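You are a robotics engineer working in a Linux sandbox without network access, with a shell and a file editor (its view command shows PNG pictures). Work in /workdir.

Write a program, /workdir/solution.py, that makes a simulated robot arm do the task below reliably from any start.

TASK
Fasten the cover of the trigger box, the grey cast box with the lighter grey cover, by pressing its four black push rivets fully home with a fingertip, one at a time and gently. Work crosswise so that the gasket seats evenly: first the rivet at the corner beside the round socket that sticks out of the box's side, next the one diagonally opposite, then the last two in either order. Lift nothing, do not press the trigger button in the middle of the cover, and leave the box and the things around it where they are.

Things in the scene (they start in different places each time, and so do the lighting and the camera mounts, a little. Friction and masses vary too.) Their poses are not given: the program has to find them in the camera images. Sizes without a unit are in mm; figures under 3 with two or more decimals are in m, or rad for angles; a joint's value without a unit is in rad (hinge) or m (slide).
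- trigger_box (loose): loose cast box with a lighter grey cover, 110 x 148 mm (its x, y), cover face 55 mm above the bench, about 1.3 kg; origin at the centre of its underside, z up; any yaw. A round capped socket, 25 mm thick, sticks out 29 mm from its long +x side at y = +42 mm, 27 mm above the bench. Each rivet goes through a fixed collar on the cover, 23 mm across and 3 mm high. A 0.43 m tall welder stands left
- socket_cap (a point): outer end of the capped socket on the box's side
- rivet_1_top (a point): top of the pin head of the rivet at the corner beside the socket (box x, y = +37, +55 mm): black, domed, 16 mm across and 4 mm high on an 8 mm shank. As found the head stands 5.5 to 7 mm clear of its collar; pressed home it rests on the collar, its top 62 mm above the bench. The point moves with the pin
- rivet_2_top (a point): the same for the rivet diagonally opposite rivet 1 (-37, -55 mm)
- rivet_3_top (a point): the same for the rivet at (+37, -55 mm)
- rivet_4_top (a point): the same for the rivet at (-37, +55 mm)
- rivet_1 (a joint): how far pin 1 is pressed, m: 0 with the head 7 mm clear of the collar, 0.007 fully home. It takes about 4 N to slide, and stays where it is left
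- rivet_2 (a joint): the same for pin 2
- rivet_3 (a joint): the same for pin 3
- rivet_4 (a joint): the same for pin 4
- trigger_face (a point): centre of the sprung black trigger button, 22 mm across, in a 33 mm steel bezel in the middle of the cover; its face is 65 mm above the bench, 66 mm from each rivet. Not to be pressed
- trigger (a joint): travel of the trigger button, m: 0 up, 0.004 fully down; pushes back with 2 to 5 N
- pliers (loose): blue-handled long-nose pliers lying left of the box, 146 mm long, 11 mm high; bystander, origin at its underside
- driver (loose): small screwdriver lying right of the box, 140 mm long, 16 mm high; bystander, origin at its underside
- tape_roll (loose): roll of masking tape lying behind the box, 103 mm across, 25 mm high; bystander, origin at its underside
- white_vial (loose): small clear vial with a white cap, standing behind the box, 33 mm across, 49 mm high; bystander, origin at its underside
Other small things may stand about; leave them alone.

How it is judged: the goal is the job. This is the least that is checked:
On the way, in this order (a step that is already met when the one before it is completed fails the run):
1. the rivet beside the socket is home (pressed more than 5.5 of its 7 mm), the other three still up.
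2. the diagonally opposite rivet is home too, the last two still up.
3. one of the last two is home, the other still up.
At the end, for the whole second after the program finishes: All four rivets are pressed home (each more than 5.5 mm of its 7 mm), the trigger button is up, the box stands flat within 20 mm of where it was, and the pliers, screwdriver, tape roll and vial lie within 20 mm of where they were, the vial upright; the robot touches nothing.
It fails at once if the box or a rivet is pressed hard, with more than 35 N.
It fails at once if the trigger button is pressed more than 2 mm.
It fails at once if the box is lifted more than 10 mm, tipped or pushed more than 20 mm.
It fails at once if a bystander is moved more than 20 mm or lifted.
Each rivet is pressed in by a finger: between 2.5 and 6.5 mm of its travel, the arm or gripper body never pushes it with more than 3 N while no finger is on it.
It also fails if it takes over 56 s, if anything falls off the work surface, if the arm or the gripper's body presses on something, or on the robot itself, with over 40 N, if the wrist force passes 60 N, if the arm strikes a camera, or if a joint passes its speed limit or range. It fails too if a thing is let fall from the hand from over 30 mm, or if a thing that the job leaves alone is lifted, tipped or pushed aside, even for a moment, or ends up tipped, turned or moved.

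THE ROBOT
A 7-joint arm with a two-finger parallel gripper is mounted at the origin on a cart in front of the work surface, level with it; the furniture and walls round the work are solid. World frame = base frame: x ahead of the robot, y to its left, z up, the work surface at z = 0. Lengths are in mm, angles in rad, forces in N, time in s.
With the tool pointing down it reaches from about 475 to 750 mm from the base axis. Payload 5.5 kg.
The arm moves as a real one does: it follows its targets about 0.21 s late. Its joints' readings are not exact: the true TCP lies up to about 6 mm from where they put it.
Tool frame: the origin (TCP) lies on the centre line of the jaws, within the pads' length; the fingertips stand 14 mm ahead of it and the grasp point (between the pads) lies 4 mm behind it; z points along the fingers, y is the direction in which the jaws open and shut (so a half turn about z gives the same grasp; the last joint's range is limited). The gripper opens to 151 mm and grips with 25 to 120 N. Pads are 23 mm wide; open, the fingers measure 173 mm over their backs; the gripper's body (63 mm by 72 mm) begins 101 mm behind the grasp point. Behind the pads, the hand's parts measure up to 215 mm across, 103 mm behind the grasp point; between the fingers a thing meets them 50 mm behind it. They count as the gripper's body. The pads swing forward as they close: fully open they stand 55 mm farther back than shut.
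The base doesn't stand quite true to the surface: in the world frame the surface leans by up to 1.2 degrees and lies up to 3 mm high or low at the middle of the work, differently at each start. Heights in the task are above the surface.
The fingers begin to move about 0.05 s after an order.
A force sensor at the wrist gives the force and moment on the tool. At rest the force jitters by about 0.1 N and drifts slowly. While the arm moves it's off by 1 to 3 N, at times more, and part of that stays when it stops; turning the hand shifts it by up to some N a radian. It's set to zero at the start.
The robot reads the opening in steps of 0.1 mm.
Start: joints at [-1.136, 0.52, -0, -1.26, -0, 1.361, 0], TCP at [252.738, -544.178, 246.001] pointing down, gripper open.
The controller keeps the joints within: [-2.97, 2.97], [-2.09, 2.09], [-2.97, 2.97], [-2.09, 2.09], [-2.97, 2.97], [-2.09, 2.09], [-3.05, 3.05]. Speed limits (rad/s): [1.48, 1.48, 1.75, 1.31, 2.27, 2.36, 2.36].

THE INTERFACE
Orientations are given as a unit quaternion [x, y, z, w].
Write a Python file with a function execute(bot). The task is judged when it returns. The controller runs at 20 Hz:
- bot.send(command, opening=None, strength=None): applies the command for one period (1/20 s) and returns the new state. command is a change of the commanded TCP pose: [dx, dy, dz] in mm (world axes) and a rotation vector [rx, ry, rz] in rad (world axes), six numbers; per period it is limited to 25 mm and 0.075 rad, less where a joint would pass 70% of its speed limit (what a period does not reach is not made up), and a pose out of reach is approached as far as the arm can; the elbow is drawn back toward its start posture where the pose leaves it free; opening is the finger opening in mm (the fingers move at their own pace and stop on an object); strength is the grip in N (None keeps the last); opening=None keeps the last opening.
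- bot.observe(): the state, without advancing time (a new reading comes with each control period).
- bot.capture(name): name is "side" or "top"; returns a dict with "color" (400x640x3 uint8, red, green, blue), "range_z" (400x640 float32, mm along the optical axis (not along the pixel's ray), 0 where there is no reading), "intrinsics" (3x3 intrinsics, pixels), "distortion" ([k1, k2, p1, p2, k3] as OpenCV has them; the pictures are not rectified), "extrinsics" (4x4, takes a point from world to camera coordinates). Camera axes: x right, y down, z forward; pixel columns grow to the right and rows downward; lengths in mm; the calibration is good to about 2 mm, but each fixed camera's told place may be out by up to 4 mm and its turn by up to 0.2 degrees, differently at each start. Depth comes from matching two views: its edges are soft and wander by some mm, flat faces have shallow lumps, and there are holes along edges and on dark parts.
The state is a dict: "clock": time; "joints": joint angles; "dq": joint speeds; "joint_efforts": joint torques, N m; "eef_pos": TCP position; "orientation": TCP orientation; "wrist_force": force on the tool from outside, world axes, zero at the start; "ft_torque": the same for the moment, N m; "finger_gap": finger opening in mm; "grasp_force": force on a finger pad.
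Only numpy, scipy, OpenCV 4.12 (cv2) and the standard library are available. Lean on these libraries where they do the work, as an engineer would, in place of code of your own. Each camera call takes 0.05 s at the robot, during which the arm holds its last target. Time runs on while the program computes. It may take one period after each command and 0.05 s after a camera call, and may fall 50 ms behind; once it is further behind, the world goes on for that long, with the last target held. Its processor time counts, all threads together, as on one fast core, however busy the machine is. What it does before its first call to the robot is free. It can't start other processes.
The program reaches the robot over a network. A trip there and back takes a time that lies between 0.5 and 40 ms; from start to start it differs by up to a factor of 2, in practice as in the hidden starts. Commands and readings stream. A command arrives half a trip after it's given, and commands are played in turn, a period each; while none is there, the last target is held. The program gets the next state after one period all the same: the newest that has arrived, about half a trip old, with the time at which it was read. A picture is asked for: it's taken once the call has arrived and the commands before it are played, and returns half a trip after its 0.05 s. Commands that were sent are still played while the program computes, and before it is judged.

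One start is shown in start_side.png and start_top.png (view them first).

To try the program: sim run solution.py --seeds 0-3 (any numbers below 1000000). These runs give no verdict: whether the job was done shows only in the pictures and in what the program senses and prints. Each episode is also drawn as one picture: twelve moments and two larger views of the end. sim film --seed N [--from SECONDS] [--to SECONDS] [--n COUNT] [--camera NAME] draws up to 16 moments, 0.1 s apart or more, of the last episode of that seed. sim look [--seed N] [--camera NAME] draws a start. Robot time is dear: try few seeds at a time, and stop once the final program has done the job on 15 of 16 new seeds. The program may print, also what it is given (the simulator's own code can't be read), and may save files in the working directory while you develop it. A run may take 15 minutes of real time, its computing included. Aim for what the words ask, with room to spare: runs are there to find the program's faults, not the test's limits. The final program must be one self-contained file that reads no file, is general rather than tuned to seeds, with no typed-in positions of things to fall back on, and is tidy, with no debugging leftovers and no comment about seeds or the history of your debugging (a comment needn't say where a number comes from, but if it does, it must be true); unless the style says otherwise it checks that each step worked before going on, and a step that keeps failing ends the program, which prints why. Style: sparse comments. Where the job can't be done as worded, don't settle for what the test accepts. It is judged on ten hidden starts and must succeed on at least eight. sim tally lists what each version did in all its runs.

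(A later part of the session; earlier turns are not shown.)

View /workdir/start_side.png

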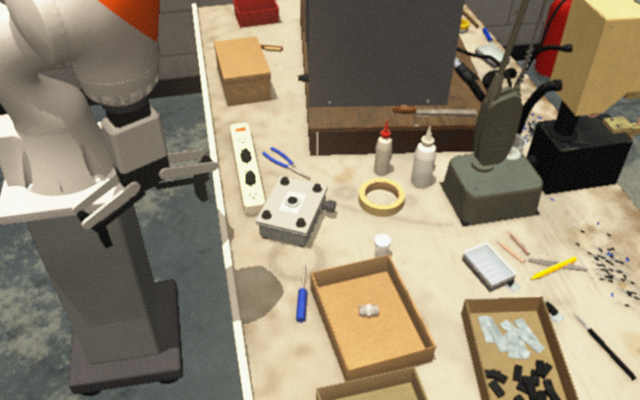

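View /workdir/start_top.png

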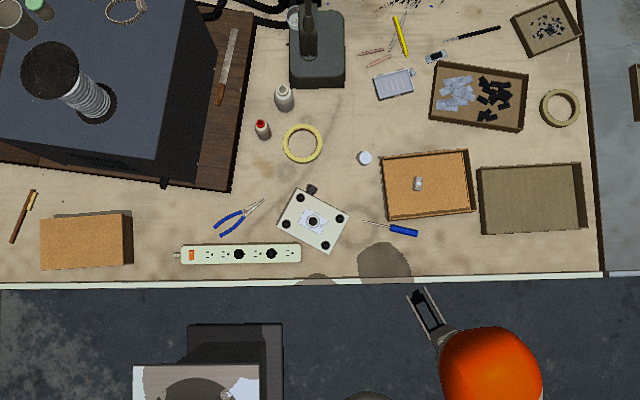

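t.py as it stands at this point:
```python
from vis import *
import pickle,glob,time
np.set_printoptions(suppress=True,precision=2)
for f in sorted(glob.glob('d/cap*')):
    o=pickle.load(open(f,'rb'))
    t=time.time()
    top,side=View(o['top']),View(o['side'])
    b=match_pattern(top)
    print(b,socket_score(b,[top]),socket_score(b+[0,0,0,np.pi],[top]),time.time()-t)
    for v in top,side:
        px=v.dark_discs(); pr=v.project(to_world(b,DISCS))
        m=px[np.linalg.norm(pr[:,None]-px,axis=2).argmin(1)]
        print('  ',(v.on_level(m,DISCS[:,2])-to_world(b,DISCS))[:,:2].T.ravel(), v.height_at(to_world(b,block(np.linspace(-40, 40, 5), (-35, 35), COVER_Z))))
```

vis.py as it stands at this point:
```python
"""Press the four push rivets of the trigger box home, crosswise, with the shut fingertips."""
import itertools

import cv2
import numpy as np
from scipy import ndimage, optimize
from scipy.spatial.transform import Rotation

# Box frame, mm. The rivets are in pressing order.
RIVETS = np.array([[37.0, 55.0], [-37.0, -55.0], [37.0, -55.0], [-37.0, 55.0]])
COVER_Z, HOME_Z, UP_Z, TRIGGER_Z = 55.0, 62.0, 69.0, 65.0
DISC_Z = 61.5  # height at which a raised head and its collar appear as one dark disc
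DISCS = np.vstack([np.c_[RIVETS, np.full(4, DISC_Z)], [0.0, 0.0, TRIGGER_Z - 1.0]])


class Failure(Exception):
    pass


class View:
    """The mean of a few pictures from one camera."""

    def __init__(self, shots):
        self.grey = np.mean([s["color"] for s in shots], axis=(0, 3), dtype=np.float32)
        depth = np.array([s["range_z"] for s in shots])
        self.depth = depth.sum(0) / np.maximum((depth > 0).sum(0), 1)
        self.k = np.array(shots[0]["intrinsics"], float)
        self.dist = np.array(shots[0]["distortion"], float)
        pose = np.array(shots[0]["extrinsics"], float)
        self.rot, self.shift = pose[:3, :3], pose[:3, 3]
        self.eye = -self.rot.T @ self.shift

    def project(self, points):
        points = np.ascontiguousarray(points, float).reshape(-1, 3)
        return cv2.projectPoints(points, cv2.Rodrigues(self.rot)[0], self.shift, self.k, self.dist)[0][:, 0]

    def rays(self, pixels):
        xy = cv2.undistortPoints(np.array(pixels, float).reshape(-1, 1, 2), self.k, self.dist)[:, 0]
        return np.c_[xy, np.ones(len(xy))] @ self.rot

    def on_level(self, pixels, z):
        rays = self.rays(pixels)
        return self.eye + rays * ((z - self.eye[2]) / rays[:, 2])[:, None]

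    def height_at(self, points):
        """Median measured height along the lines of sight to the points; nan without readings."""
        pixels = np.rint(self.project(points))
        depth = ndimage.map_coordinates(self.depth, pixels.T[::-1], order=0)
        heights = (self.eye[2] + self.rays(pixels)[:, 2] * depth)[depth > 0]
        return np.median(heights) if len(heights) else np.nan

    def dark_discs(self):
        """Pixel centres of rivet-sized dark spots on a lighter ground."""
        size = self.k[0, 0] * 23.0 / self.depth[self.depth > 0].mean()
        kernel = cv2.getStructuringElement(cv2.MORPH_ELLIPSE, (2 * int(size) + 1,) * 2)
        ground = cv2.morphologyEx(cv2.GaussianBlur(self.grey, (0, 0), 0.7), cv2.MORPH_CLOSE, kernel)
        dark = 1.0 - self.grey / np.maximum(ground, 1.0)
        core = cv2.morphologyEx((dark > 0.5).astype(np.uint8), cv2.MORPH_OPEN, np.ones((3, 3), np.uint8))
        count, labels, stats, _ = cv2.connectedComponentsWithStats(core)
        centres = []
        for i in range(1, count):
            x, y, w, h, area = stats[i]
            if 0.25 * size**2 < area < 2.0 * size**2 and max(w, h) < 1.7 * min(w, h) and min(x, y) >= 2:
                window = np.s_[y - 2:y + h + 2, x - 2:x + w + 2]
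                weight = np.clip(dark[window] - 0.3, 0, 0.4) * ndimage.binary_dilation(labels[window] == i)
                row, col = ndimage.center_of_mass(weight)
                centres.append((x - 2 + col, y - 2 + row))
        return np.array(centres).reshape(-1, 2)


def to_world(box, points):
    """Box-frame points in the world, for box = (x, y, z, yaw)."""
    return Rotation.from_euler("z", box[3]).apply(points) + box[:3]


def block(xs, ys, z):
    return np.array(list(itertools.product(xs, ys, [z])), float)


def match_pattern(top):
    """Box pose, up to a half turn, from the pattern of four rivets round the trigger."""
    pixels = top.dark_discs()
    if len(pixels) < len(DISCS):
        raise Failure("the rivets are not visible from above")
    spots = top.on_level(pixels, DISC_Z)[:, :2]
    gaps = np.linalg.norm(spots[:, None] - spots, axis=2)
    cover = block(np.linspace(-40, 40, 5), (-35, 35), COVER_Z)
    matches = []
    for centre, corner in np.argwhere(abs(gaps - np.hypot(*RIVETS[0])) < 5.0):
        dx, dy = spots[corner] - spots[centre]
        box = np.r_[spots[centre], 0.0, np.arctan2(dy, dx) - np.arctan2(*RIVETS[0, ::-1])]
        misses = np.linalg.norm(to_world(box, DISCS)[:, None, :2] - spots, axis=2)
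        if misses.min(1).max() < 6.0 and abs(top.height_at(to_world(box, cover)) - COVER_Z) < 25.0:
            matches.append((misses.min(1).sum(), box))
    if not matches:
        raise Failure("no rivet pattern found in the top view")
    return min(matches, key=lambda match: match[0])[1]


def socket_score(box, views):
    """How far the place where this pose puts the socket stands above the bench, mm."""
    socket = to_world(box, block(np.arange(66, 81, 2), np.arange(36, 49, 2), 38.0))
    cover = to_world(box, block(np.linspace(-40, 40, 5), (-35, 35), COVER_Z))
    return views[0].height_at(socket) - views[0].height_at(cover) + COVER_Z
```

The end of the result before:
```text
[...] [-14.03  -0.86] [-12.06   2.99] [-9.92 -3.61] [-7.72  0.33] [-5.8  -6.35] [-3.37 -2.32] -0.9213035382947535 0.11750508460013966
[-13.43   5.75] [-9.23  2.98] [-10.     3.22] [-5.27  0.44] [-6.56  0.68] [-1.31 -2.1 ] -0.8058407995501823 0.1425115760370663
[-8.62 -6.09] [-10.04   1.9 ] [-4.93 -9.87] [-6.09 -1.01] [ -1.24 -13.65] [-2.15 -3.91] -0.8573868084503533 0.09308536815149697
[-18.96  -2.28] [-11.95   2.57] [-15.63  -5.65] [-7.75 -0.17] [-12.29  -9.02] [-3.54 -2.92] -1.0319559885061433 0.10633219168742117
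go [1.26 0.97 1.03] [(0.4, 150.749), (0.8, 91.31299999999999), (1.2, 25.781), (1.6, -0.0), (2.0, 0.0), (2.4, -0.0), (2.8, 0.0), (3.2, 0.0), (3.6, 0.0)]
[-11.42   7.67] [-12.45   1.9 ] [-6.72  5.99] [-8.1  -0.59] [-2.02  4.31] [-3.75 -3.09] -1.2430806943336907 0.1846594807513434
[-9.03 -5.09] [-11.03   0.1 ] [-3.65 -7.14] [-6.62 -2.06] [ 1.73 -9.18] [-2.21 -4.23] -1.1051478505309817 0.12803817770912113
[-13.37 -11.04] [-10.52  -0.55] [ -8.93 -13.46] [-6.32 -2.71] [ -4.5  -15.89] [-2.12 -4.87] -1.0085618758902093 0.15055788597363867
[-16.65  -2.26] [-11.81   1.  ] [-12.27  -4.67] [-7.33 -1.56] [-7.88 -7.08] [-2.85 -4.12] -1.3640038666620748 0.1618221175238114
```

```bash
cd /workdir; python3 - <<'E'
s=open('vis.py').read()
s=s[:s.index('def socket_score')]
s=s.replace('''TRIGGER_Z - 1.0]])
''','''TRIGGER_Z - 1.0]])

PERIOD = 0.05
TIP = 14.0  # fingertips ahead of the TCP
TOUCH_FORCE, STOP_FORCE, BUMP_FORCE = 2.0, 10.0, 15.0
APPROACH_SPEED, SEAT_SPEED = 4.0, 1.5  # mm/s; the arm is stiff and lags, so speed sets the peak force
FAST_STROKE, MIN_STROKE, MAX_STROKE = 3.8, 5.0, 8.5
RETRY_SHIFTS = [(0, 0), (11, 0), (-11, 0), (0, 11), (0, -11)]
LAST_PRESS_TIME = 48.0
''')
s=s.replace('''    def dark_discs''','''    def grey_at(self, points):
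        return np.median(ndimage.map_coordinates(self.grey, self.project(points).T[::-1], order=1))

    def dark_discs''')
s=s.replace('''def match_pattern''','''COVER_PATCH = block(np.linspace(-40, 40, 5), (-35, 35), COVER_Z)
SOCKET_PATCH = block(np.arange(66, 81, 2), np.arange(36, 49, 2), 38.0)


def match_pattern''')
s=s.replace('''    cover = block(np.linspace(-40, 40, 5), (-35, 35), COVER_Z)
''','')
s=s.replace('''        misses = np.linalg.norm(to_world(box, DISCS)[:, None, :2] - spots, axis=2)
        if misses.min(1).max() < 6.0 and abs(top.height_at(to_world(box, cover)) - COVER_Z) < 25.0:
            matches.append((misses.min(1).sum(), box))
''','''        misses = np.linalg.norm(to_world(box, DISCS)[:, None, :2] - spots, axis=2).min(1)
        if (misses < 6.0).sum() >= 4 and abs(top.height_at(to_world(box, COVER_PATCH)) - COVER_Z) < 20.0:
            matches.append((np.minimum(misses, 12.0).sum(), box))
''')
s+='''def socket_score(box, top):
    """0 to 1: how raised and how dark the place is where this pose puts the socket."""
    socket, cover = to_world(box, SOCKET_PATCH), to_world(box, COVER_PATCH)
    height = np.nan_to_num(top.height_at(socket) - top.height_at(cover) + COVER_Z, nan=20.0)
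    darkness = 1.0 - top.grey_at(socket) / top.grey_at(cover)
    return np.clip(height / 30.0, 0, 1) * np.clip(darkness, 0, 1)


def face_socket(box, top):
    options = [box, box + [0, 0, 0, np.pi]]
    scores = [socket_score(option, top) for option in options]
    if max(scores) < 0.25 or max(scores) < min(scores) + 0.1:
        raise Failure("cannot tell which side the socket is on")
    return options[np.argmax(scores)]


def sight_lines(box, view):
    """The camera's place, its unit rays to the discs it sees, and those discs."""
    pixels = view.dark_discs()
    if not len(pixels):
        return view.eye, np.empty((0, 3)), DISCS[:0]
    offsets = view.on_level(pixels, DISC_Z)[:, :2] - to_world(box, DISCS)[:, None, :2]
    nearest = np.linalg.norm(offsets, axis=2).argmin(1)
    offsets = offsets[np.arange(len(DISCS)), nearest]
    seen = (np.linalg.norm(offsets, axis=1) < 25.0) & (
        np.linalg.norm(offsets - np.median(offsets, axis=0), axis=1) < 5.0)
    rays = view.rays(pixels[nearest])
    return view.eye, (rays / np.linalg.norm(rays, axis=1, keepdims=True))[seen], DISCS[seen]


def fit_box(top, side):
    """Box pose that best agrees with both cameras and with the bench being near z = 0."""
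    box = face_socket(match_pattern(top), top)
    lines = [sight_lines(box, view) for view in (top, side)]

    def residuals(pose):
        off_ray = [np.cross(to_world(pose, discs) - eye, rays).ravel() / np.sqrt(len(discs))
                   for eye, rays, discs in lines if len(discs) >= 3]
        return np.concatenate(off_ray + [[1.3 * pose[2]]])

    return optimize.least_squares(residuals, box).x


def locate_box(bot):
    for _ in range(3):
        try:
            return fit_box(*(View([bot.capture(name) for _ in range(3)]) for name in ("top", "side")))
        except Failure as failure:
            reason = failure
    raise reason


class Arm:
    """Moves the shut fingertips, keeping the start's downward orientation."""

    def __init__(self, bot):
        self.bot = bot
        self.state = bot.observe()
        self.target = self.tip

    @property
    def tip(self):
        return np.array(self.state["eef_pos"], float) - [0, 0, TIP]

    @property
    def force(self):
        return np.array(self.state["wrist_force"], float)

    def step(self, delta=(0.0, 0.0, 0.0)):
        self.state = self.bot.send([*delta, 0.0, 0.0, 0.0], opening=0.0, strength=60.0)
        self.target = self.target + delta

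    def glide(self, goal, speed, guarded=True):
        start = self.target
        count = int(1.5 * np.linalg.norm(goal - start) / speed / PERIOD) + 5
        for u in np.arange(1, count + 1) / count:
            self.step(start + (goal - start) * u * u * (3 - 2 * u) - self.target)
            if guarded and np.linalg.norm(self.force) > BUMP_FORCE:
                raise Failure("the hand met something on its way")

    def settle_at(self, goal):
        for _ in range(3):
            self.glide(goal, 100.0)
            for _ in range(20):
                self.step()
                if np.linalg.norm(self.tip - goal) < 0.3:
                    return
            self.target = self.tip
        raise Failure("the arm does not reach its target")

    def rise_to(self, z):
        self.step((0.0, 0.0, 1.5))
        self.glide(np.r_[self.target[:2], max(z, self.target[2])], 100.0, guarded=False)

    def resting_force(self):
        readings = []
        for _ in range(5):
            self.step()
            readings.append(self.force)
        return np.mean(readings, axis=0)


def push_down(arm, floor, pressed):
    """Descend to a firm stop. Returns the heights of first touch and of the stop, or None."""
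    zero = arm.resting_force()
    touch, slide, loaded = None, 0.0, 0
    while arm.target[2] > floor:
        speed = APPROACH_SPEED if pressed + slide < FAST_STROKE else SEAT_SPEED
        arm.step((0.0, 0.0, -speed * PERIOD))
        load, z = arm.force - zero, arm.tip[2]
        if load[2] > TOUCH_FORCE:
            touch = z if touch is None else touch
            slide, loaded = touch - z, loaded + 1
        elif loaded < 3:
            touch, slide, loaded = None, 0.0, 0
        if np.linalg.norm(load) > STOP_FORCE:
            return None if touch is None else (touch, z)
    return None


def press_rivet(arm, number, head, margin):
    """Press until the pin has slid its stroke and stopped. Returns where its head really stood."""
    hover, clear = head[2] + margin, head[2] + margin + 12.0
    pressed = 0.0
    for shift in RETRY_SHIFTS:
        if arm.state["clock"] > LAST_PRESS_TIME:
            raise Failure(f"out of time at rivet {number}")
        spot = head[:2] + shift
        arm.glide(np.r_[spot, clear], 180.0)
        arm.settle_at(np.r_[spot, hover])
        if arm.state["finger_gap"] > 3.0:
            raise Failure("the fingers do not shut")
        contact = push_down(arm, head[2] - (UP_Z - HOME_Z) - margin, pressed)
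        arm.rise_to(clear)
        stroke = contact[0] - contact[1] if contact else 0.0
        if 1.0 < stroke < MAX_STROKE:
            pressed += stroke
        if pressed >= MIN_STROKE:
            print(f"rivet {number} home after sliding {pressed:.1f} mm")
            return np.r_[spot, contact[1] + UP_Z - HOME_Z]
        print(f"rivet {number} not home: slid {stroke:.1f} mm on this press")
    raise Failure(f"rivet {number} does not go home")


def fasten(arm, box):
    heads = to_world(box, np.c_[RIVETS, np.full(4, UP_Z)])
    arm.glide(heads[0] + [0, 0, 90.0], 250.0)
    correction, margin = np.zeros(3), 13.0
    for number, head in enumerate(heads, 1):
        correction = press_rivet(arm, number, head + correction, margin) - head
        margin = 6.0  # once one rivet is felt, only the bench's lean is unknown


def execute(bot):
    arm = Arm(bot)
    try:
        fasten(arm, locate_box(bot))
        print("all four rivets are home")
    except Failure as failure:
        print(f"stopped: {failure}")
    arm.rise_to(150.0)
'''
open('solution.py','w').write(s)
E
cat > t.py <<'E'
from solution import *
import pickle,glob,time
np.set_printoptions(suppress=True,precision=2)
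for f in sorted(glob.glob('d/cap*')):
    o=pickle.load(open(f,'rb'))
    top,side=View(o['top']),View(o['side'])
    b=fit_box(top,side)
    print(b,socket_score(b,top),socket_score(b+[0,0,0,np.pi],top),[len(sight_lines(b,v)[1]) for v in (top,side)])
E
python3 t.py && sim run solution.py --seeds 1-3
```

```text
[ 506.13 -356.91   -1.31    2.8 ] 0.7314730882644653 0.01655386808880064 [5, 5]
[ 500.85 -356.7    -0.24   -1.8 ] 0.6746348142623901 0.00782540691936878 [5, 5]
[ 484.08 -341.55   -1.62    3.35] 0.6669811010360718 0.0 [5, 5]
[ 488.79 -343.08   -0.14   -0.57] 0.6497237682342529 0.0 [5, 5]
[ 495.14 -312.64   -0.45   -0.95] 0.7108802795410156 0.037277425920159396 [5, 5]
[ 501.63 -328.67   -0.44    4.05] 0.6871767044067383 0.0 [5, 5]
seed 1: ran (34.64 s)
  peaks (forces smoothed over 0.04 s; joint_speed as a share of its limit): {'wrist_N': 11.49, 'joint_speed': 0.39}
  printed:
    rivet 1 home after sliding 6.5 mm
    rivet 2 home after sliding 7.0 mm
    rivet 3 home after sliding 6.4 mm
    rivet 4 home after sliding 6.1 mm
    all four rivets are home
seed 2: ran (36.18 s)
  peaks (forces smoothed over 0.04 s; joint_speed as a share of its limit): {'wrist_N': 12.17, 'joint_speed': 0.33}
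  printed:
    rivet 1 home after sliding 6.1 mm
    rivet 2 home after sliding 6.1 mm
    rivet 3 home after sliding 6.8 mm
    rivet 4 home after sliding 7.1 mm
    all four rivets are home
seed 3: ran (36.42 s)
  peaks (forces smoothed over 0.04 s; joint_speed as a share of its limit): {'wrist_N': 11.48, 'joint_speed': 0.33}
  printed:
    rivet 1 home after sliding 7.1 mm
    rivet 2 home after sliding 6.4 mm
    rivet 3 home after sliding 7.0 mm
    rivet 4 home after sliding 6.1 mm
    all four rivets are home
seed 1 drawn, picture: /workdir/pics/film_11_1.png
seed 2 drawn, picture: /workdir/pics/film_11_2.png
seed 3 drawn, picture: /workdir/pics/film_11_3.png
3 run
```

View /workdir/pics/film_11_2.png

```bash
cd /workdir; for o in 14 22; do cat solution.py > inj.py; cat >> inj.py <<E

import pickle
_loc, _ex = locate_box, execute
def locate_box(bot):
    return _loc(bot) + [$o*0.9, $o*0.42, 0, 0]
def execute(bot):
    a=[bot.capture('side') for _ in range(3)]; b=_loc(bot)
    _ex(bot)
    arm=Arm(bot); arm.glide(np.r_[420,-480,220.],300)
    for _ in range(6): arm.step()
    pickle.dump((b,a,[bot.capture('side') for _ in range(3)]),open('d/inj$o.pkl','wb'))
E
sim run inj.py --seeds 2; done
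python3 - <<'E'
import pickle
from solution import *
rows=[]
for o in (14,22):
    b,A,B=pickle.load(open(f'd/inj{o}.pkl','rb'));r=[]
    for S in A,B:
        u,v=View(S).project(to_world(b,[[0,0,55]]))[0].astype(int)
        r.append(cv2.resize(np.mean([s['color'] for s in S],0).astype('u1')[v-35:v+35,u-45:u+45,::-1],None,fx=8,fy=8,interpolation=cv2.INTER_CUBIC))
    rows.append(np.hstack(r))
cv2.imwrite('a.png',np.vstack(rows))
E
```

View /workdir/a.png

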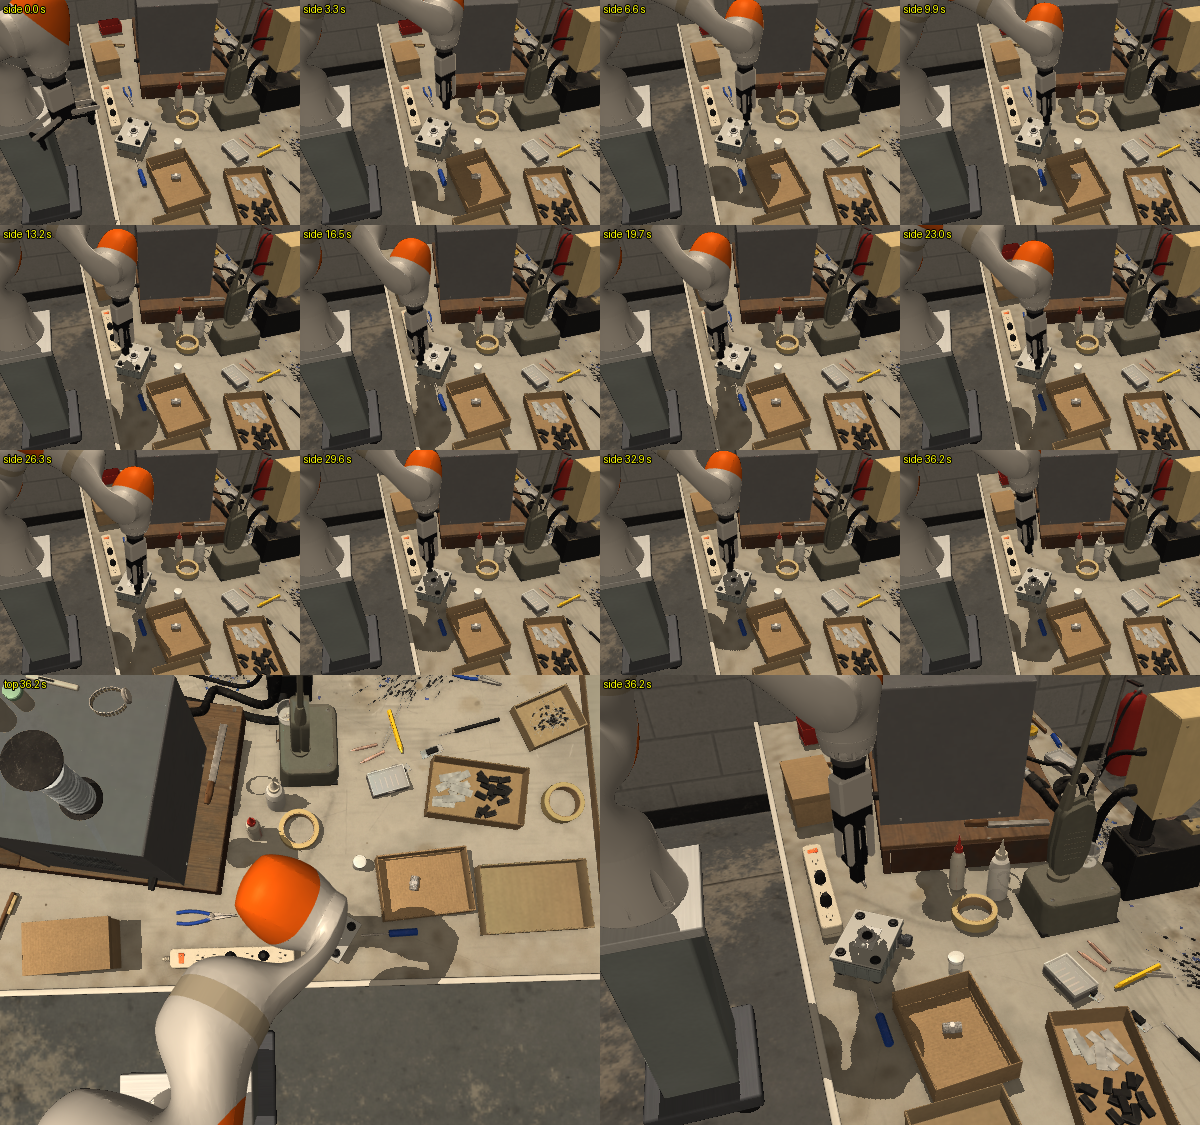

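```text
seed 2: stopped at 56.00 s: out of time (56.0 s)
  peaks (forces smoothed over 0.04 s; joint_speed as a share of its limit): {'wrist_N': 16.31, 'joint_speed': 0.33}
  printed:
    rivet 1 not home: slid 0.7 mm on this press
    rivet 1 not home: slid 0.3 mm on this press
    rivet 1 home after sliding 6.4 mm
    rivet 2 home after sliding 6.2 mm
    rivet 3 home after sliding 7.0 mm
    rivet 4 home after sliding 7.3 mm
    all four rivets are home
seed 2 drawn, picture: /workdir/pics/film_12_2.png
1 run
seed 2: ran (53.39 s)
  peaks (forces smoothed over 0.04 s; joint_speed as a share of its limit): {'wrist_N': 14.52, 'joint_speed': 0.33}
  printed:
    rivet 1 not home: slid 0.2 mm on this press
    rivet 1 not home: slid 0.0 mm on this press
    rivet 1 home after sliding 6.7 mm
    rivet 2 home after sliding 6.7 mm
    rivet 3 home after sliding 7.5 mm
    stopped: out of time at rivet 4
seed 2 drawn, picture: /workdir/pics/film_13_2.png
1 run
Traceback (most recent call last):
  File "<stdin>", line 5, in <module>
FileNotFoundError: [Errno 2] No such file or directory: 'd/inj14.pkl'
```

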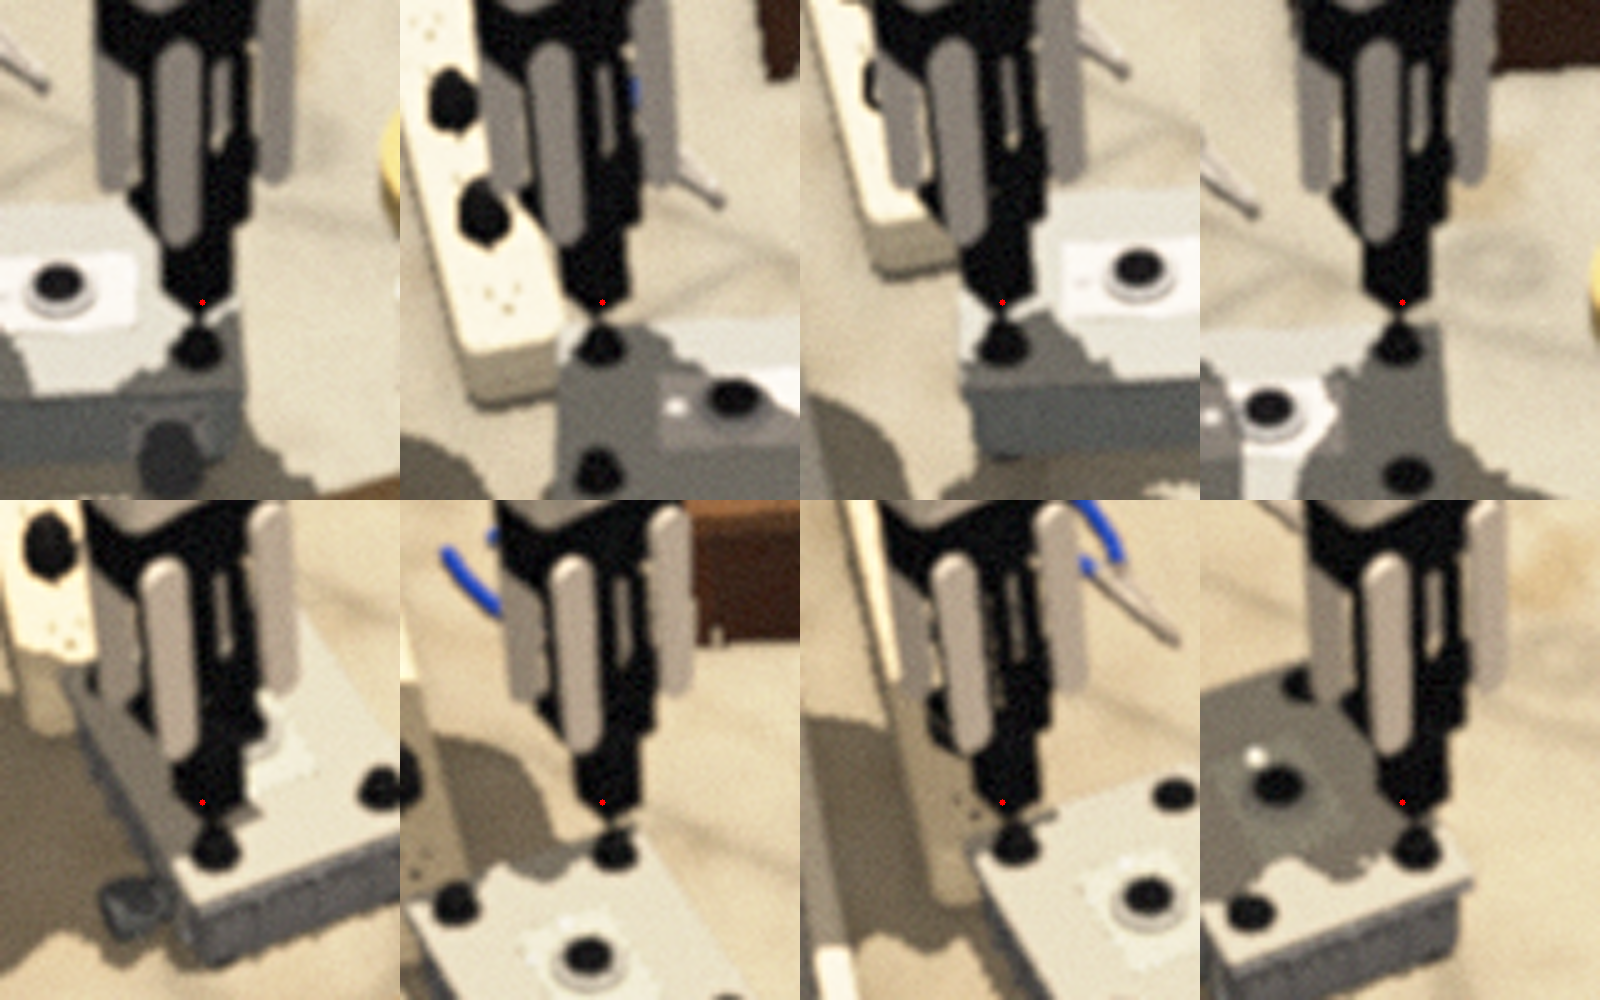

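```bash
cd /workdir; python3 - <<'E'
s=open('solution.py').read()
def rep(a,b):
    global s
    assert a in s,a
    s=s.replace(a,b)
rep("APPROACH_SPEED, SEAT_SPEED = 4.0, 1.5  # mm/s; the arm is stiff and lags, so speed sets the peak force",
"# mm/s; the arm is stiff and lags, so the speed at a hard stop sets the peak force\nAPPROACH_SPEED, SLIDE_SPEED, SEAT_SPEED = 7.0, 4.0, 1.5")
rep("LAST_PRESS_TIME = 48.0","LAST_PRESS_TIME = 47.5")
rep('''Returns the heights of first touch and of the stop, or None."""''','''Returns the stroke under load, the stop's height and its force."""''')
rep('''        speed = APPROACH_SPEED if pressed + slide < FAST_STROKE else SEAT_SPEED
''','''        if touch is None and not pressed:
            speed = APPROACH_SPEED
        else:
            speed = SLIDE_SPEED if touch is None or pressed + slide < FAST_STROKE else SEAT_SPEED
''')
rep('''            return None if touch is None else (touch, z)
    return None
''','''            break
    return slide, z, load
''')
rep("contact = push_down(","stroke, stop, load = push_down(")
rep('''        stroke = contact[0] - contact[1] if contact else 0.0
''','')
rep('''        if pressed >= MIN_STROKE:
''','''        seated = load[2] > 0.85 * STOP_FORCE and np.linalg.norm(load[:2]) < 0.6 * load[2]
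        if seated and MIN_STROKE <= pressed:
''')
rep("contact[1] +","stop +")
open('solution.py','w').write(s)
E
for o in 14; do cat solution.py > inj.py; cat >> inj.py <<E

import pickle
_loc, _ex = locate_box, execute
def locate_box(bot):
    return _loc(bot) + [$o*0.9, $o*0.42, 0, 0]
def execute(bot):
    a=[bot.capture('side') for _ in range(3)]; b=_loc(bot)
    _ex(bot)
    arm=Arm(bot); arm.glide(np.r_[420,-480,220.],300)
    for _ in range(6): arm.step()
    pickle.dump((b,a,[bot.capture('side') for _ in range(3)]),open('d/inj$o.pkl','wb'))
E
sim run inj.py --seeds 2; done
python3 - <<'E'
import pickle
from solution import *
b,A,B=pickle.load(open(f'd/inj14.pkl','rb'));r=[]
for S in A,B:
    u,v=View(S).project(to_world(b,[[0,0,55]]))[0].astype(int)
    r.append(cv2.resize(np.mean([s['color'] for s in S],0).astype('u1')[v-35:v+35,u-45:u+45,::-1],None,fx=8,fy=8,interpolation=cv2.INTER_CUBIC))
cv2.imwrite('c.png',np.hstack(r))
E
```

View /workdir/c.png

```text
seed 2: ran (47.64 s)
  peaks (forces smoothed over 0.04 s; joint_speed as a share of its limit): {'wrist_N': 16.66, 'joint_speed': 0.34}
  printed:
    rivet 1 not home: slid 0.7 mm on this press
    rivet 1 not home: slid 0.2 mm on this press
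    rivet 1 home after sliding 6.4 mm
    rivet 2 home after sliding 6.1 mm
    rivet 3 home after sliding 6.9 mm
    rivet 4 home after sliding 7.3 mm
    all four rivets are home
seed 2 drawn, picture: /workdir/pics/film_14_2.png
1 run
```

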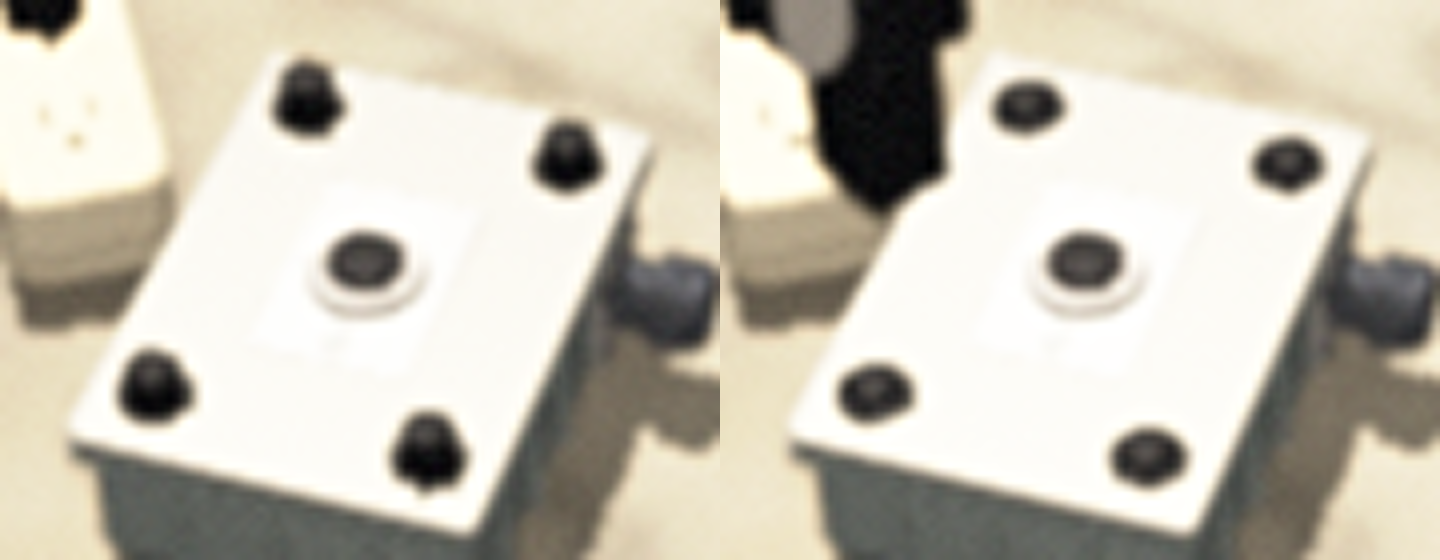

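```bash
cd /workdir; sim run solution.py --seeds 100-107
```

```text
seed 100: ran (30.07 s)
  peaks (forces smoothed over 0.04 s; joint_speed as a share of its limit): {'wrist_N': 12.21, 'joint_speed': 0.38}
  printed:
    rivet 1 home after sliding 5.7 mm
    rivet 2 home after sliding 6.4 mm
    rivet 3 home after sliding 6.0 mm
    rivet 4 home after sliding 5.8 mm
    all four rivets are home
seed 101: ran (31.22 s)
  peaks (forces smoothed over 0.04 s; joint_speed as a share of its limit): {'wrist_N': 12.39, 'joint_speed': 0.33}
  printed:
    rivet 1 home after sliding 6.7 mm
    rivet 2 home after sliding 5.7 mm
    rivet 3 home after sliding 5.8 mm
    rivet 4 home after sliding 6.7 mm
    all four rivets are home
seed 102: ran (30.22 s)
  peaks (forces smoothed over 0.04 s; joint_speed as a share of its limit): {'wrist_N': 11.8, 'joint_speed': 0.38}
  printed:
    rivet 1 home after sliding 6.2 mm
    rivet 2 home after sliding 5.6 mm
    rivet 3 home after sliding 5.8 mm
    rivet 4 home after sliding 6.8 mm
    all four rivets are home
seed 103: ran (31.43 s)
  peaks (forces smoothed over 0.04 s; joint_speed as a share of its limit): {'wrist_N': 12.25, 'joint_speed': 0.31}
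  printed:
    rivet 1 home after sliding 6.0 mm
    rivet 2 home after sliding 7.2 mm
    rivet 3 home after sliding 6.8 mm
    rivet 4 home after sliding 6.4 mm
    all four rivets are home
seed 104: ran (30.69 s)
  peaks (forces smoothed over 0.04 s; joint_speed as a share of its limit): {'wrist_N': 11.95, 'joint_speed': 0.39}
  printed:
    rivet 1 home after sliding 6.3 mm
    rivet 2 home after sliding 6.2 mm
    rivet 3 home after sliding 6.0 mm
    rivet 4 home after sliding 6.3 mm
    all four rivets are home
seed 105: ran (30.49 s)
  peaks (forces smoothed over 0.04 s; joint_speed as a share of its limit): {'wrist_N': 12.31, 'joint_speed': 0.36}
  printed:
    rivet 1 home after sliding 6.3 mm
    rivet 2 home after sliding 6.9 mm
    rivet 3 home after sliding 5.8 mm
    rivet 4 home after sliding 6.9 mm
    all four rivets are home
seed 106: ran (30.03 s)
  peaks (forces smoothed over 0.04 s; joint_speed as a share of its limit): {'wrist_N': 11.93, 'joint_speed': 0.38}
  printed:
    rivet 1 home after sliding 5.7 mm
    rivet 2 home after sliding 6.6 mm
    rivet 3 home after sliding 6.5 mm
    rivet 4 home after sliding 5.7 mm
    all four rivets are home
seed 107: ran (31.97 s)
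  peaks (forces smoothed over 0.04 s; joint_speed as a share of its limit): {'wrist_N': 11.52, 'joint_speed': 0.35}
  printed:
    rivet 1 home after sliding 7.1 mm
    rivet 2 home after sliding 6.4 mm
    rivet 3 home after sliding 7.0 mm
    rivet 4 home after sliding 7.2 mm
    all four rivets are home
seed 100 drawn, picture: /workdir/pics/film_22_100.png
seed 101 drawn, picture: /workdir/pics/film_22_101.png
seed 102 drawn, picture: /workdir/pics/film_22_102.png
seed 103 drawn, picture: /workdir/pics/film_22_103.png
seed 104 drawn, picture: /workdir/pics/film_22_104.png
seed 105 drawn, picture: /workdir/pics/film_22_105.png
seed 106 drawn, picture: /workdir/pics/film_22_106.png
seed 107 drawn, picture: /workdir/pics/film_22_107.png
8 run
```

```bash
cd /workdir; sim run solution.py --seeds 108-115 | grep -v drawn; sim tally; python3 - <<'E'
import cv2,glob,numpy as np
fs=sorted(glob.glob('pics/film_*_1[01][0-9].png'),key=lambda f:f[-7:])
T=[]
for f in fs:
    im=cv2.imread(f); z=lambda a:cv2.resize(a,(260,230),interpolation=cv2.INTER_CUBIC)
    t=np.hstack([z(im[85:185,85:198]),z(im[85:185,685:798]),z(im[675+170:675+370,600+170:600+396])])
    cv2.putText(t,f[-7:-4],(3,18),0,.6,(0,0,255),2);T.append(t)
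for k in (0,1): cv2.imwrite(f's{k}.png',np.vstack([np.hstack(T[i:i+2]) for i in range(8*k,8*k+8,2)]))
E
```

View /workdir/s0.png

View /workdir/s1.png

```bash
cd /workdir; sed -n '1,24p;205,300p' solution.py
```

```text
seed 108: ran (31.72 s)
  peaks (forces smoothed over 0.04 s; joint_speed as a share of its limit): {'wrist_N': 11.68, 'joint_speed': 0.33}
  printed:
    rivet 1 home after sliding 6.6 mm
    rivet 2 home after sliding 7.1 mm
    rivet 3 home after sliding 6.5 mm
    rivet 4 home after sliding 5.9 mm
    all four rivets are home
seed 109: ran (31.12 s)
  peaks (forces smoothed over 0.04 s; joint_speed as a share of its limit): {'wrist_N': 12.02, 'joint_speed': 0.34}
  printed:
    rivet 1 home after sliding 6.8 mm
    rivet 2 home after sliding 6.1 mm
    rivet 3 home after sliding 6.3 mm
    rivet 4 home after sliding 7.2 mm
    all four rivets are home
seed 110: ran (31.49 s)
  peaks (forces smoothed over 0.04 s; joint_speed as a share of its limit): {'wrist_N': 11.71, 'joint_speed': 0.39}
  printed:
    rivet 1 home after sliding 6.7 mm
    rivet 2 home after sliding 5.8 mm
    rivet 3 home after sliding 7.0 mm
    rivet 4 home after sliding 6.2 mm
    all four rivets are home
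seed 111: ran (30.84 s)
  peaks (forces smoothed over 0.04 s; joint_speed as a share of its limit): {'wrist_N': 12.2, 'joint_speed': 0.38}
  printed:
    rivet 1 home after sliding 5.9 mm
    rivet 2 home after sliding 6.8 mm
    rivet 3 home after sliding 6.1 mm
    rivet 4 home after sliding 6.9 mm
    all four rivets are home
seed 112: ran (31.59 s)
  peaks (forces smoothed over 0.04 s; joint_speed as a share of its limit): {'wrist_N': 12.03, 'joint_speed': 0.32}
  printed:
    rivet 1 home after sliding 6.4 mm
    rivet 2 home after sliding 6.4 mm
    rivet 3 home after sliding 6.9 mm
    rivet 4 home after sliding 6.1 mm
    all four rivets are home
seed 113: ran (30.42 s)
  peaks (forces smoothed over 0.04 s; joint_speed as a share of its limit): {'wrist_N': 11.97, 'joint_speed': 0.39}
  printed:
    rivet 1 home after sliding 6.2 mm
    rivet 2 home after sliding 6.4 mm
    rivet 3 home after sliding 6.1 mm
    rivet 4 home after sliding 7.0 mm
    all four rivets are home
seed 114: ran (31.22 s)
  peaks (forces smoothed over 0.04 s; joint_speed as a share of its limit): {'wrist_N': 11.73, 'joint_speed': 0.39}
  printed:
    rivet 1 home after sliding 6.3 mm
    rivet 2 home after sliding 6.2 mm
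    rivet 3 home after sliding 6.7 mm
    rivet 4 home after sliding 6.3 mm
    all four rivets are home
seed 115: ran (31.48 s)
  peaks (forces smoothed over 0.04 s; joint_speed as a share of its limit): {'wrist_N': 12.28, 'joint_speed': 0.32}
  printed:
    rivet 1 home after sliding 7.1 mm
    rivet 2 home after sliding 7.1 mm
    rivet 3 home after sliding 6.2 mm
    rivet 4 home after sliding 6.7 mm
    all four rivets are home
8 run
version 1, cap.py: 6 runs, on seeds 0-5; peak wrist force 0 N, highest fall 0 mm, largest shift of a thing to be left alone 0 mm
version 2, ex.py: 2 runs, on seeds 0-1; peak wrist force 40 N, highest fall 0 mm, largest shift of a thing to be left alone 0 mm
version 3, solution.py: 3 runs, on seeds 1-3; peak wrist force 12 N, highest fall 0 mm, largest shift of a thing to be left alone 0 mm
version 4, inj.py: 1 runs, on seeds 2; peak wrist force 16 N, highest fall 0 mm, largest shift of a thing to be left alone 0 mm
version 5, inj.py: 1 runs, on seeds 2; peak wrist force 14 N, highest fall 0 mm, largest shift of a thing to be left alone 0 mm
version 6, inj.py: 1 runs, on seeds 2; peak wrist force 17 N, highest fall 0 mm, largest shift of a thing to be left alone 0 mm
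version 7, solution.py as it stands: 16 runs, on seeds 100-115; peak wrist force 12 N, highest fall 0 mm, largest shift of a thing to be left alone 0 mm
```

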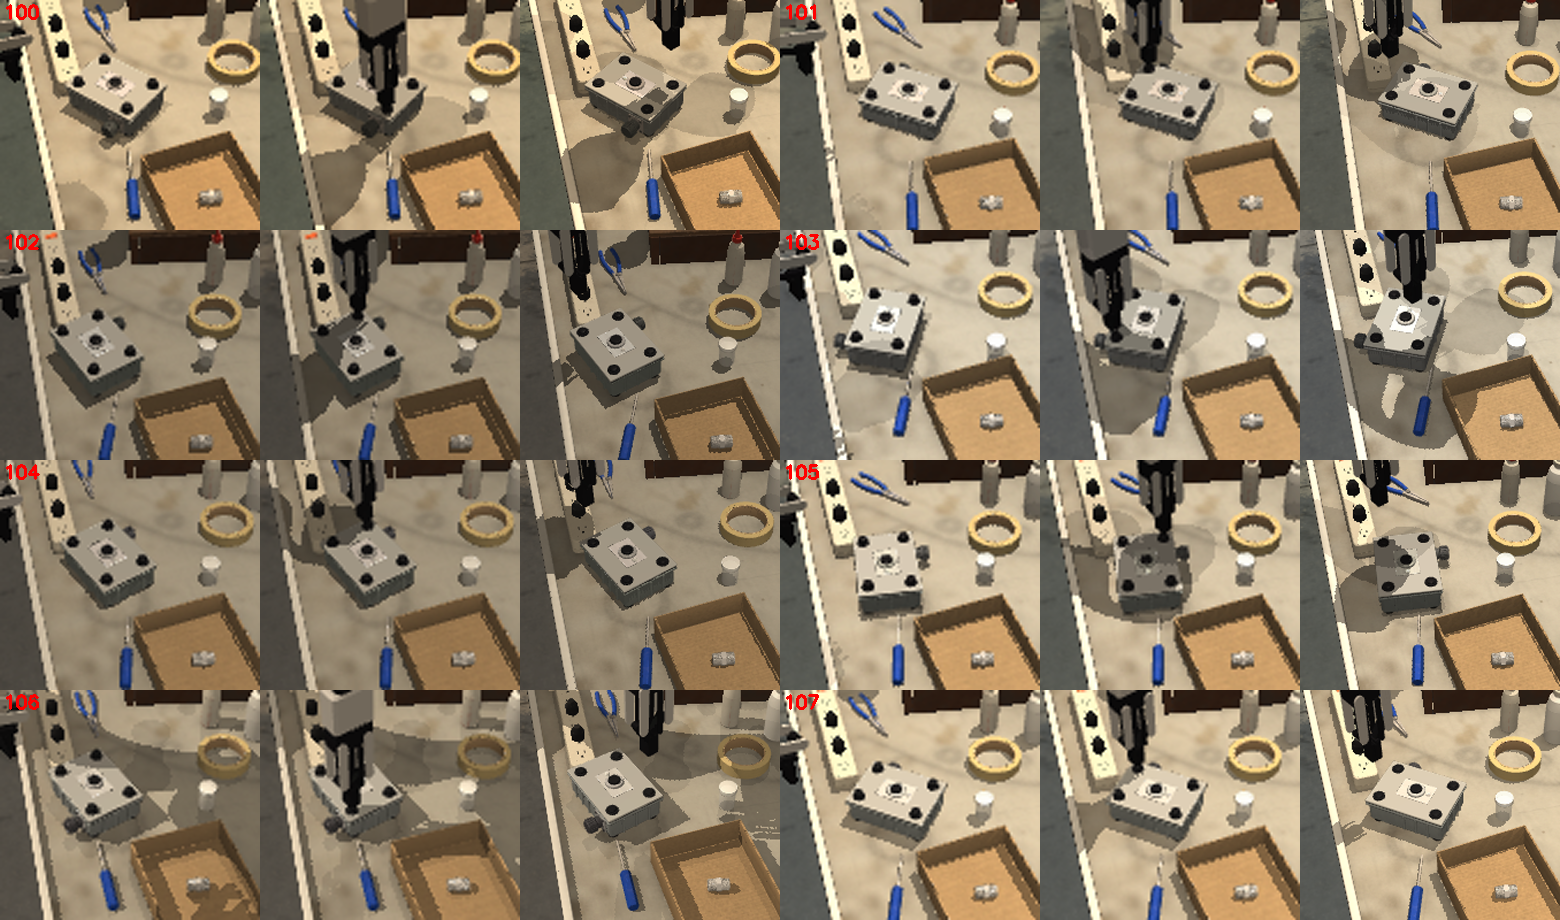

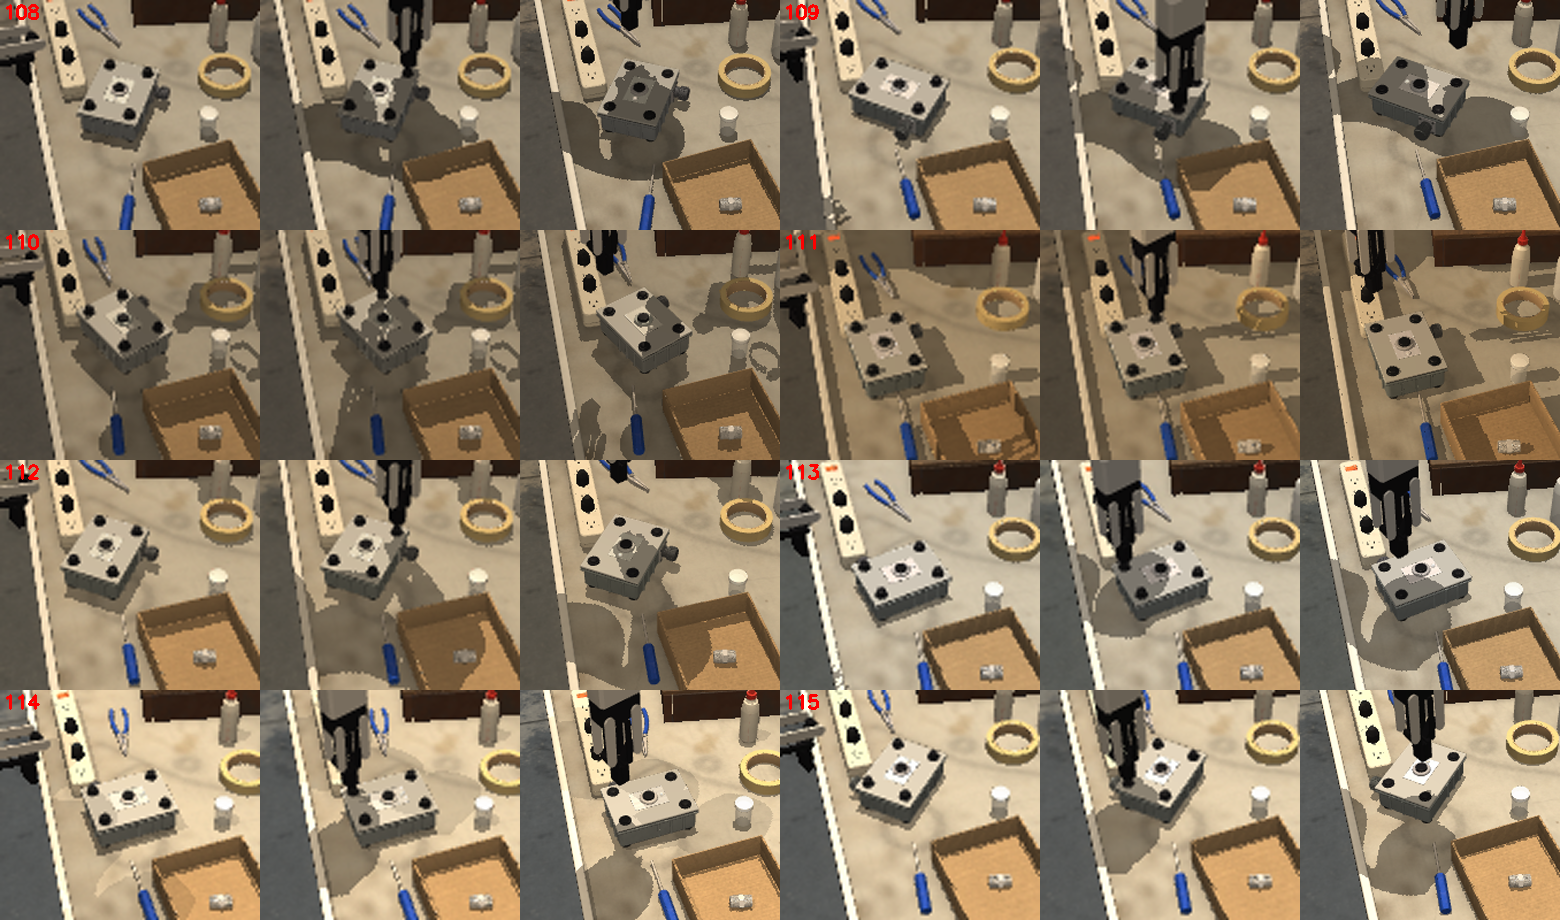

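```text
"""Press the four push rivets of the trigger box home, crosswise, with the shut fingertips."""
import itertools

import cv2
import numpy as np
from scipy import ndimage, optimize
from scipy.spatial.transform import Rotation

# Box frame, mm. The rivets are in pressing order.
RIVETS = np.array([[37.0, 55.0], [-37.0, -55.0], [37.0, -55.0], [-37.0, 55.0]])
COVER_Z, HOME_Z, UP_Z, TRIGGER_Z = 55.0, 62.0, 69.0, 65.0
DISC_Z = 61.5  # height at which a raised head and its collar appear as one dark disc
DISCS = np.vstack([np.c_[RIVETS, np.full(4, DISC_Z)], [0.0, 0.0, TRIGGER_Z - 1.0]])

PERIOD = 0.05
TIP = 14.0  # fingertips ahead of the TCP
TOUCH_FORCE, STOP_FORCE, BUMP_FORCE = 2.0, 10.0, 15.0
# mm/s; the arm is stiff and lags, so the speed at a hard stop sets the peak force
APPROACH_SPEED, SLIDE_SPEED, SEAT_SPEED = 7.0, 4.0, 1.5
FAST_STROKE, MIN_STROKE, MAX_STROKE = 3.8, 5.0, 8.5
RETRY_SHIFTS = [(0, 0), (11, 0), (-11, 0), (0, 11), (0, -11)]
LAST_PRESS_TIME = 47.5


    def rise_to(self, z):
        self.step((0.0, 0.0, 1.5))
        self.glide(np.r_[self.target[:2], max(z, self.target[2])], 100.0, guarded=False)

    def resting_force(self):
        readings = []
        for _ in range(5):
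            self.step()
            readings.append(self.force)
        return np.mean(readings, axis=0)


def push_down(arm, floor, pressed):
    """Descend to a firm stop. Returns the stroke under load, the stop's height and its force."""
    zero = arm.resting_force()
    touch, slide, loaded = None, 0.0, 0
    while arm.target[2] > floor:
        if touch is None and not pressed:
            speed = APPROACH_SPEED
        else:
            speed = SLIDE_SPEED if touch is None or pressed + slide < FAST_STROKE else SEAT_SPEED
        arm.step((0.0, 0.0, -speed * PERIOD))
        load, z = arm.force - zero, arm.tip[2]
        if load[2] > TOUCH_FORCE:
            touch = z if touch is None else touch
            slide, loaded = touch - z, loaded + 1
        elif loaded < 3:
            touch, slide, loaded = None, 0.0, 0
        if np.linalg.norm(load) > STOP_FORCE:
            break
    return slide, z, load


def press_rivet(arm, number, head, margin):
    """Press until the pin has slid its stroke and stopped. Returns where its head really stood."""
    hover, clear = head[2] + margin, head[2] + margin + 12.0
    pressed = 0.0
    for shift in RETRY_SHIFTS:
        if arm.state["clock"] > LAST_PRESS_TIME:
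            raise Failure(f"out of time at rivet {number}")
        spot = head[:2] + shift
        arm.glide(np.r_[spot, clear], 180.0)
        arm.settle_at(np.r_[spot, hover])
        if arm.state["finger_gap"] > 3.0:
            raise Failure("the fingers do not shut")
        stroke, stop, load = push_down(arm, head[2] - (UP_Z - HOME_Z) - margin, pressed)
        arm.rise_to(clear)
        if 1.0 < stroke < MAX_STROKE:
            pressed += stroke
        seated = load[2] > 0.85 * STOP_FORCE and np.linalg.norm(load[:2]) < 0.6 * load[2]
        if seated and MIN_STROKE <= pressed:
            print(f"rivet {number} home after sliding {pressed:.1f} mm")
            return np.r_[spot, stop + UP_Z - HOME_Z]
        print(f"rivet {number} not home: slid {stroke:.1f} mm on this press")
    raise Failure(f"rivet {number} does not go home")


def fasten(arm, box):
    heads = to_world(box, np.c_[RIVETS, np.full(4, UP_Z)])
    arm.glide(heads[0] + [0, 0, 90.0], 250.0)
    correction, margin = np.zeros(3), 13.0
    for number, head in enumerate(heads, 1):
        correction = press_rivet(arm, number, head + correction, margin) - head
        margin = 6.0  # once one rivet is felt, only the bench's lean is unknown


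def execute(bot):
    arm = Arm(bot)
    try:
        fasten(arm, locate_box(bot))
        print("all four rivets are home")
    except Failure as failure:
        print(f"stopped: {failure}")
    arm.rise_to(150.0)
```

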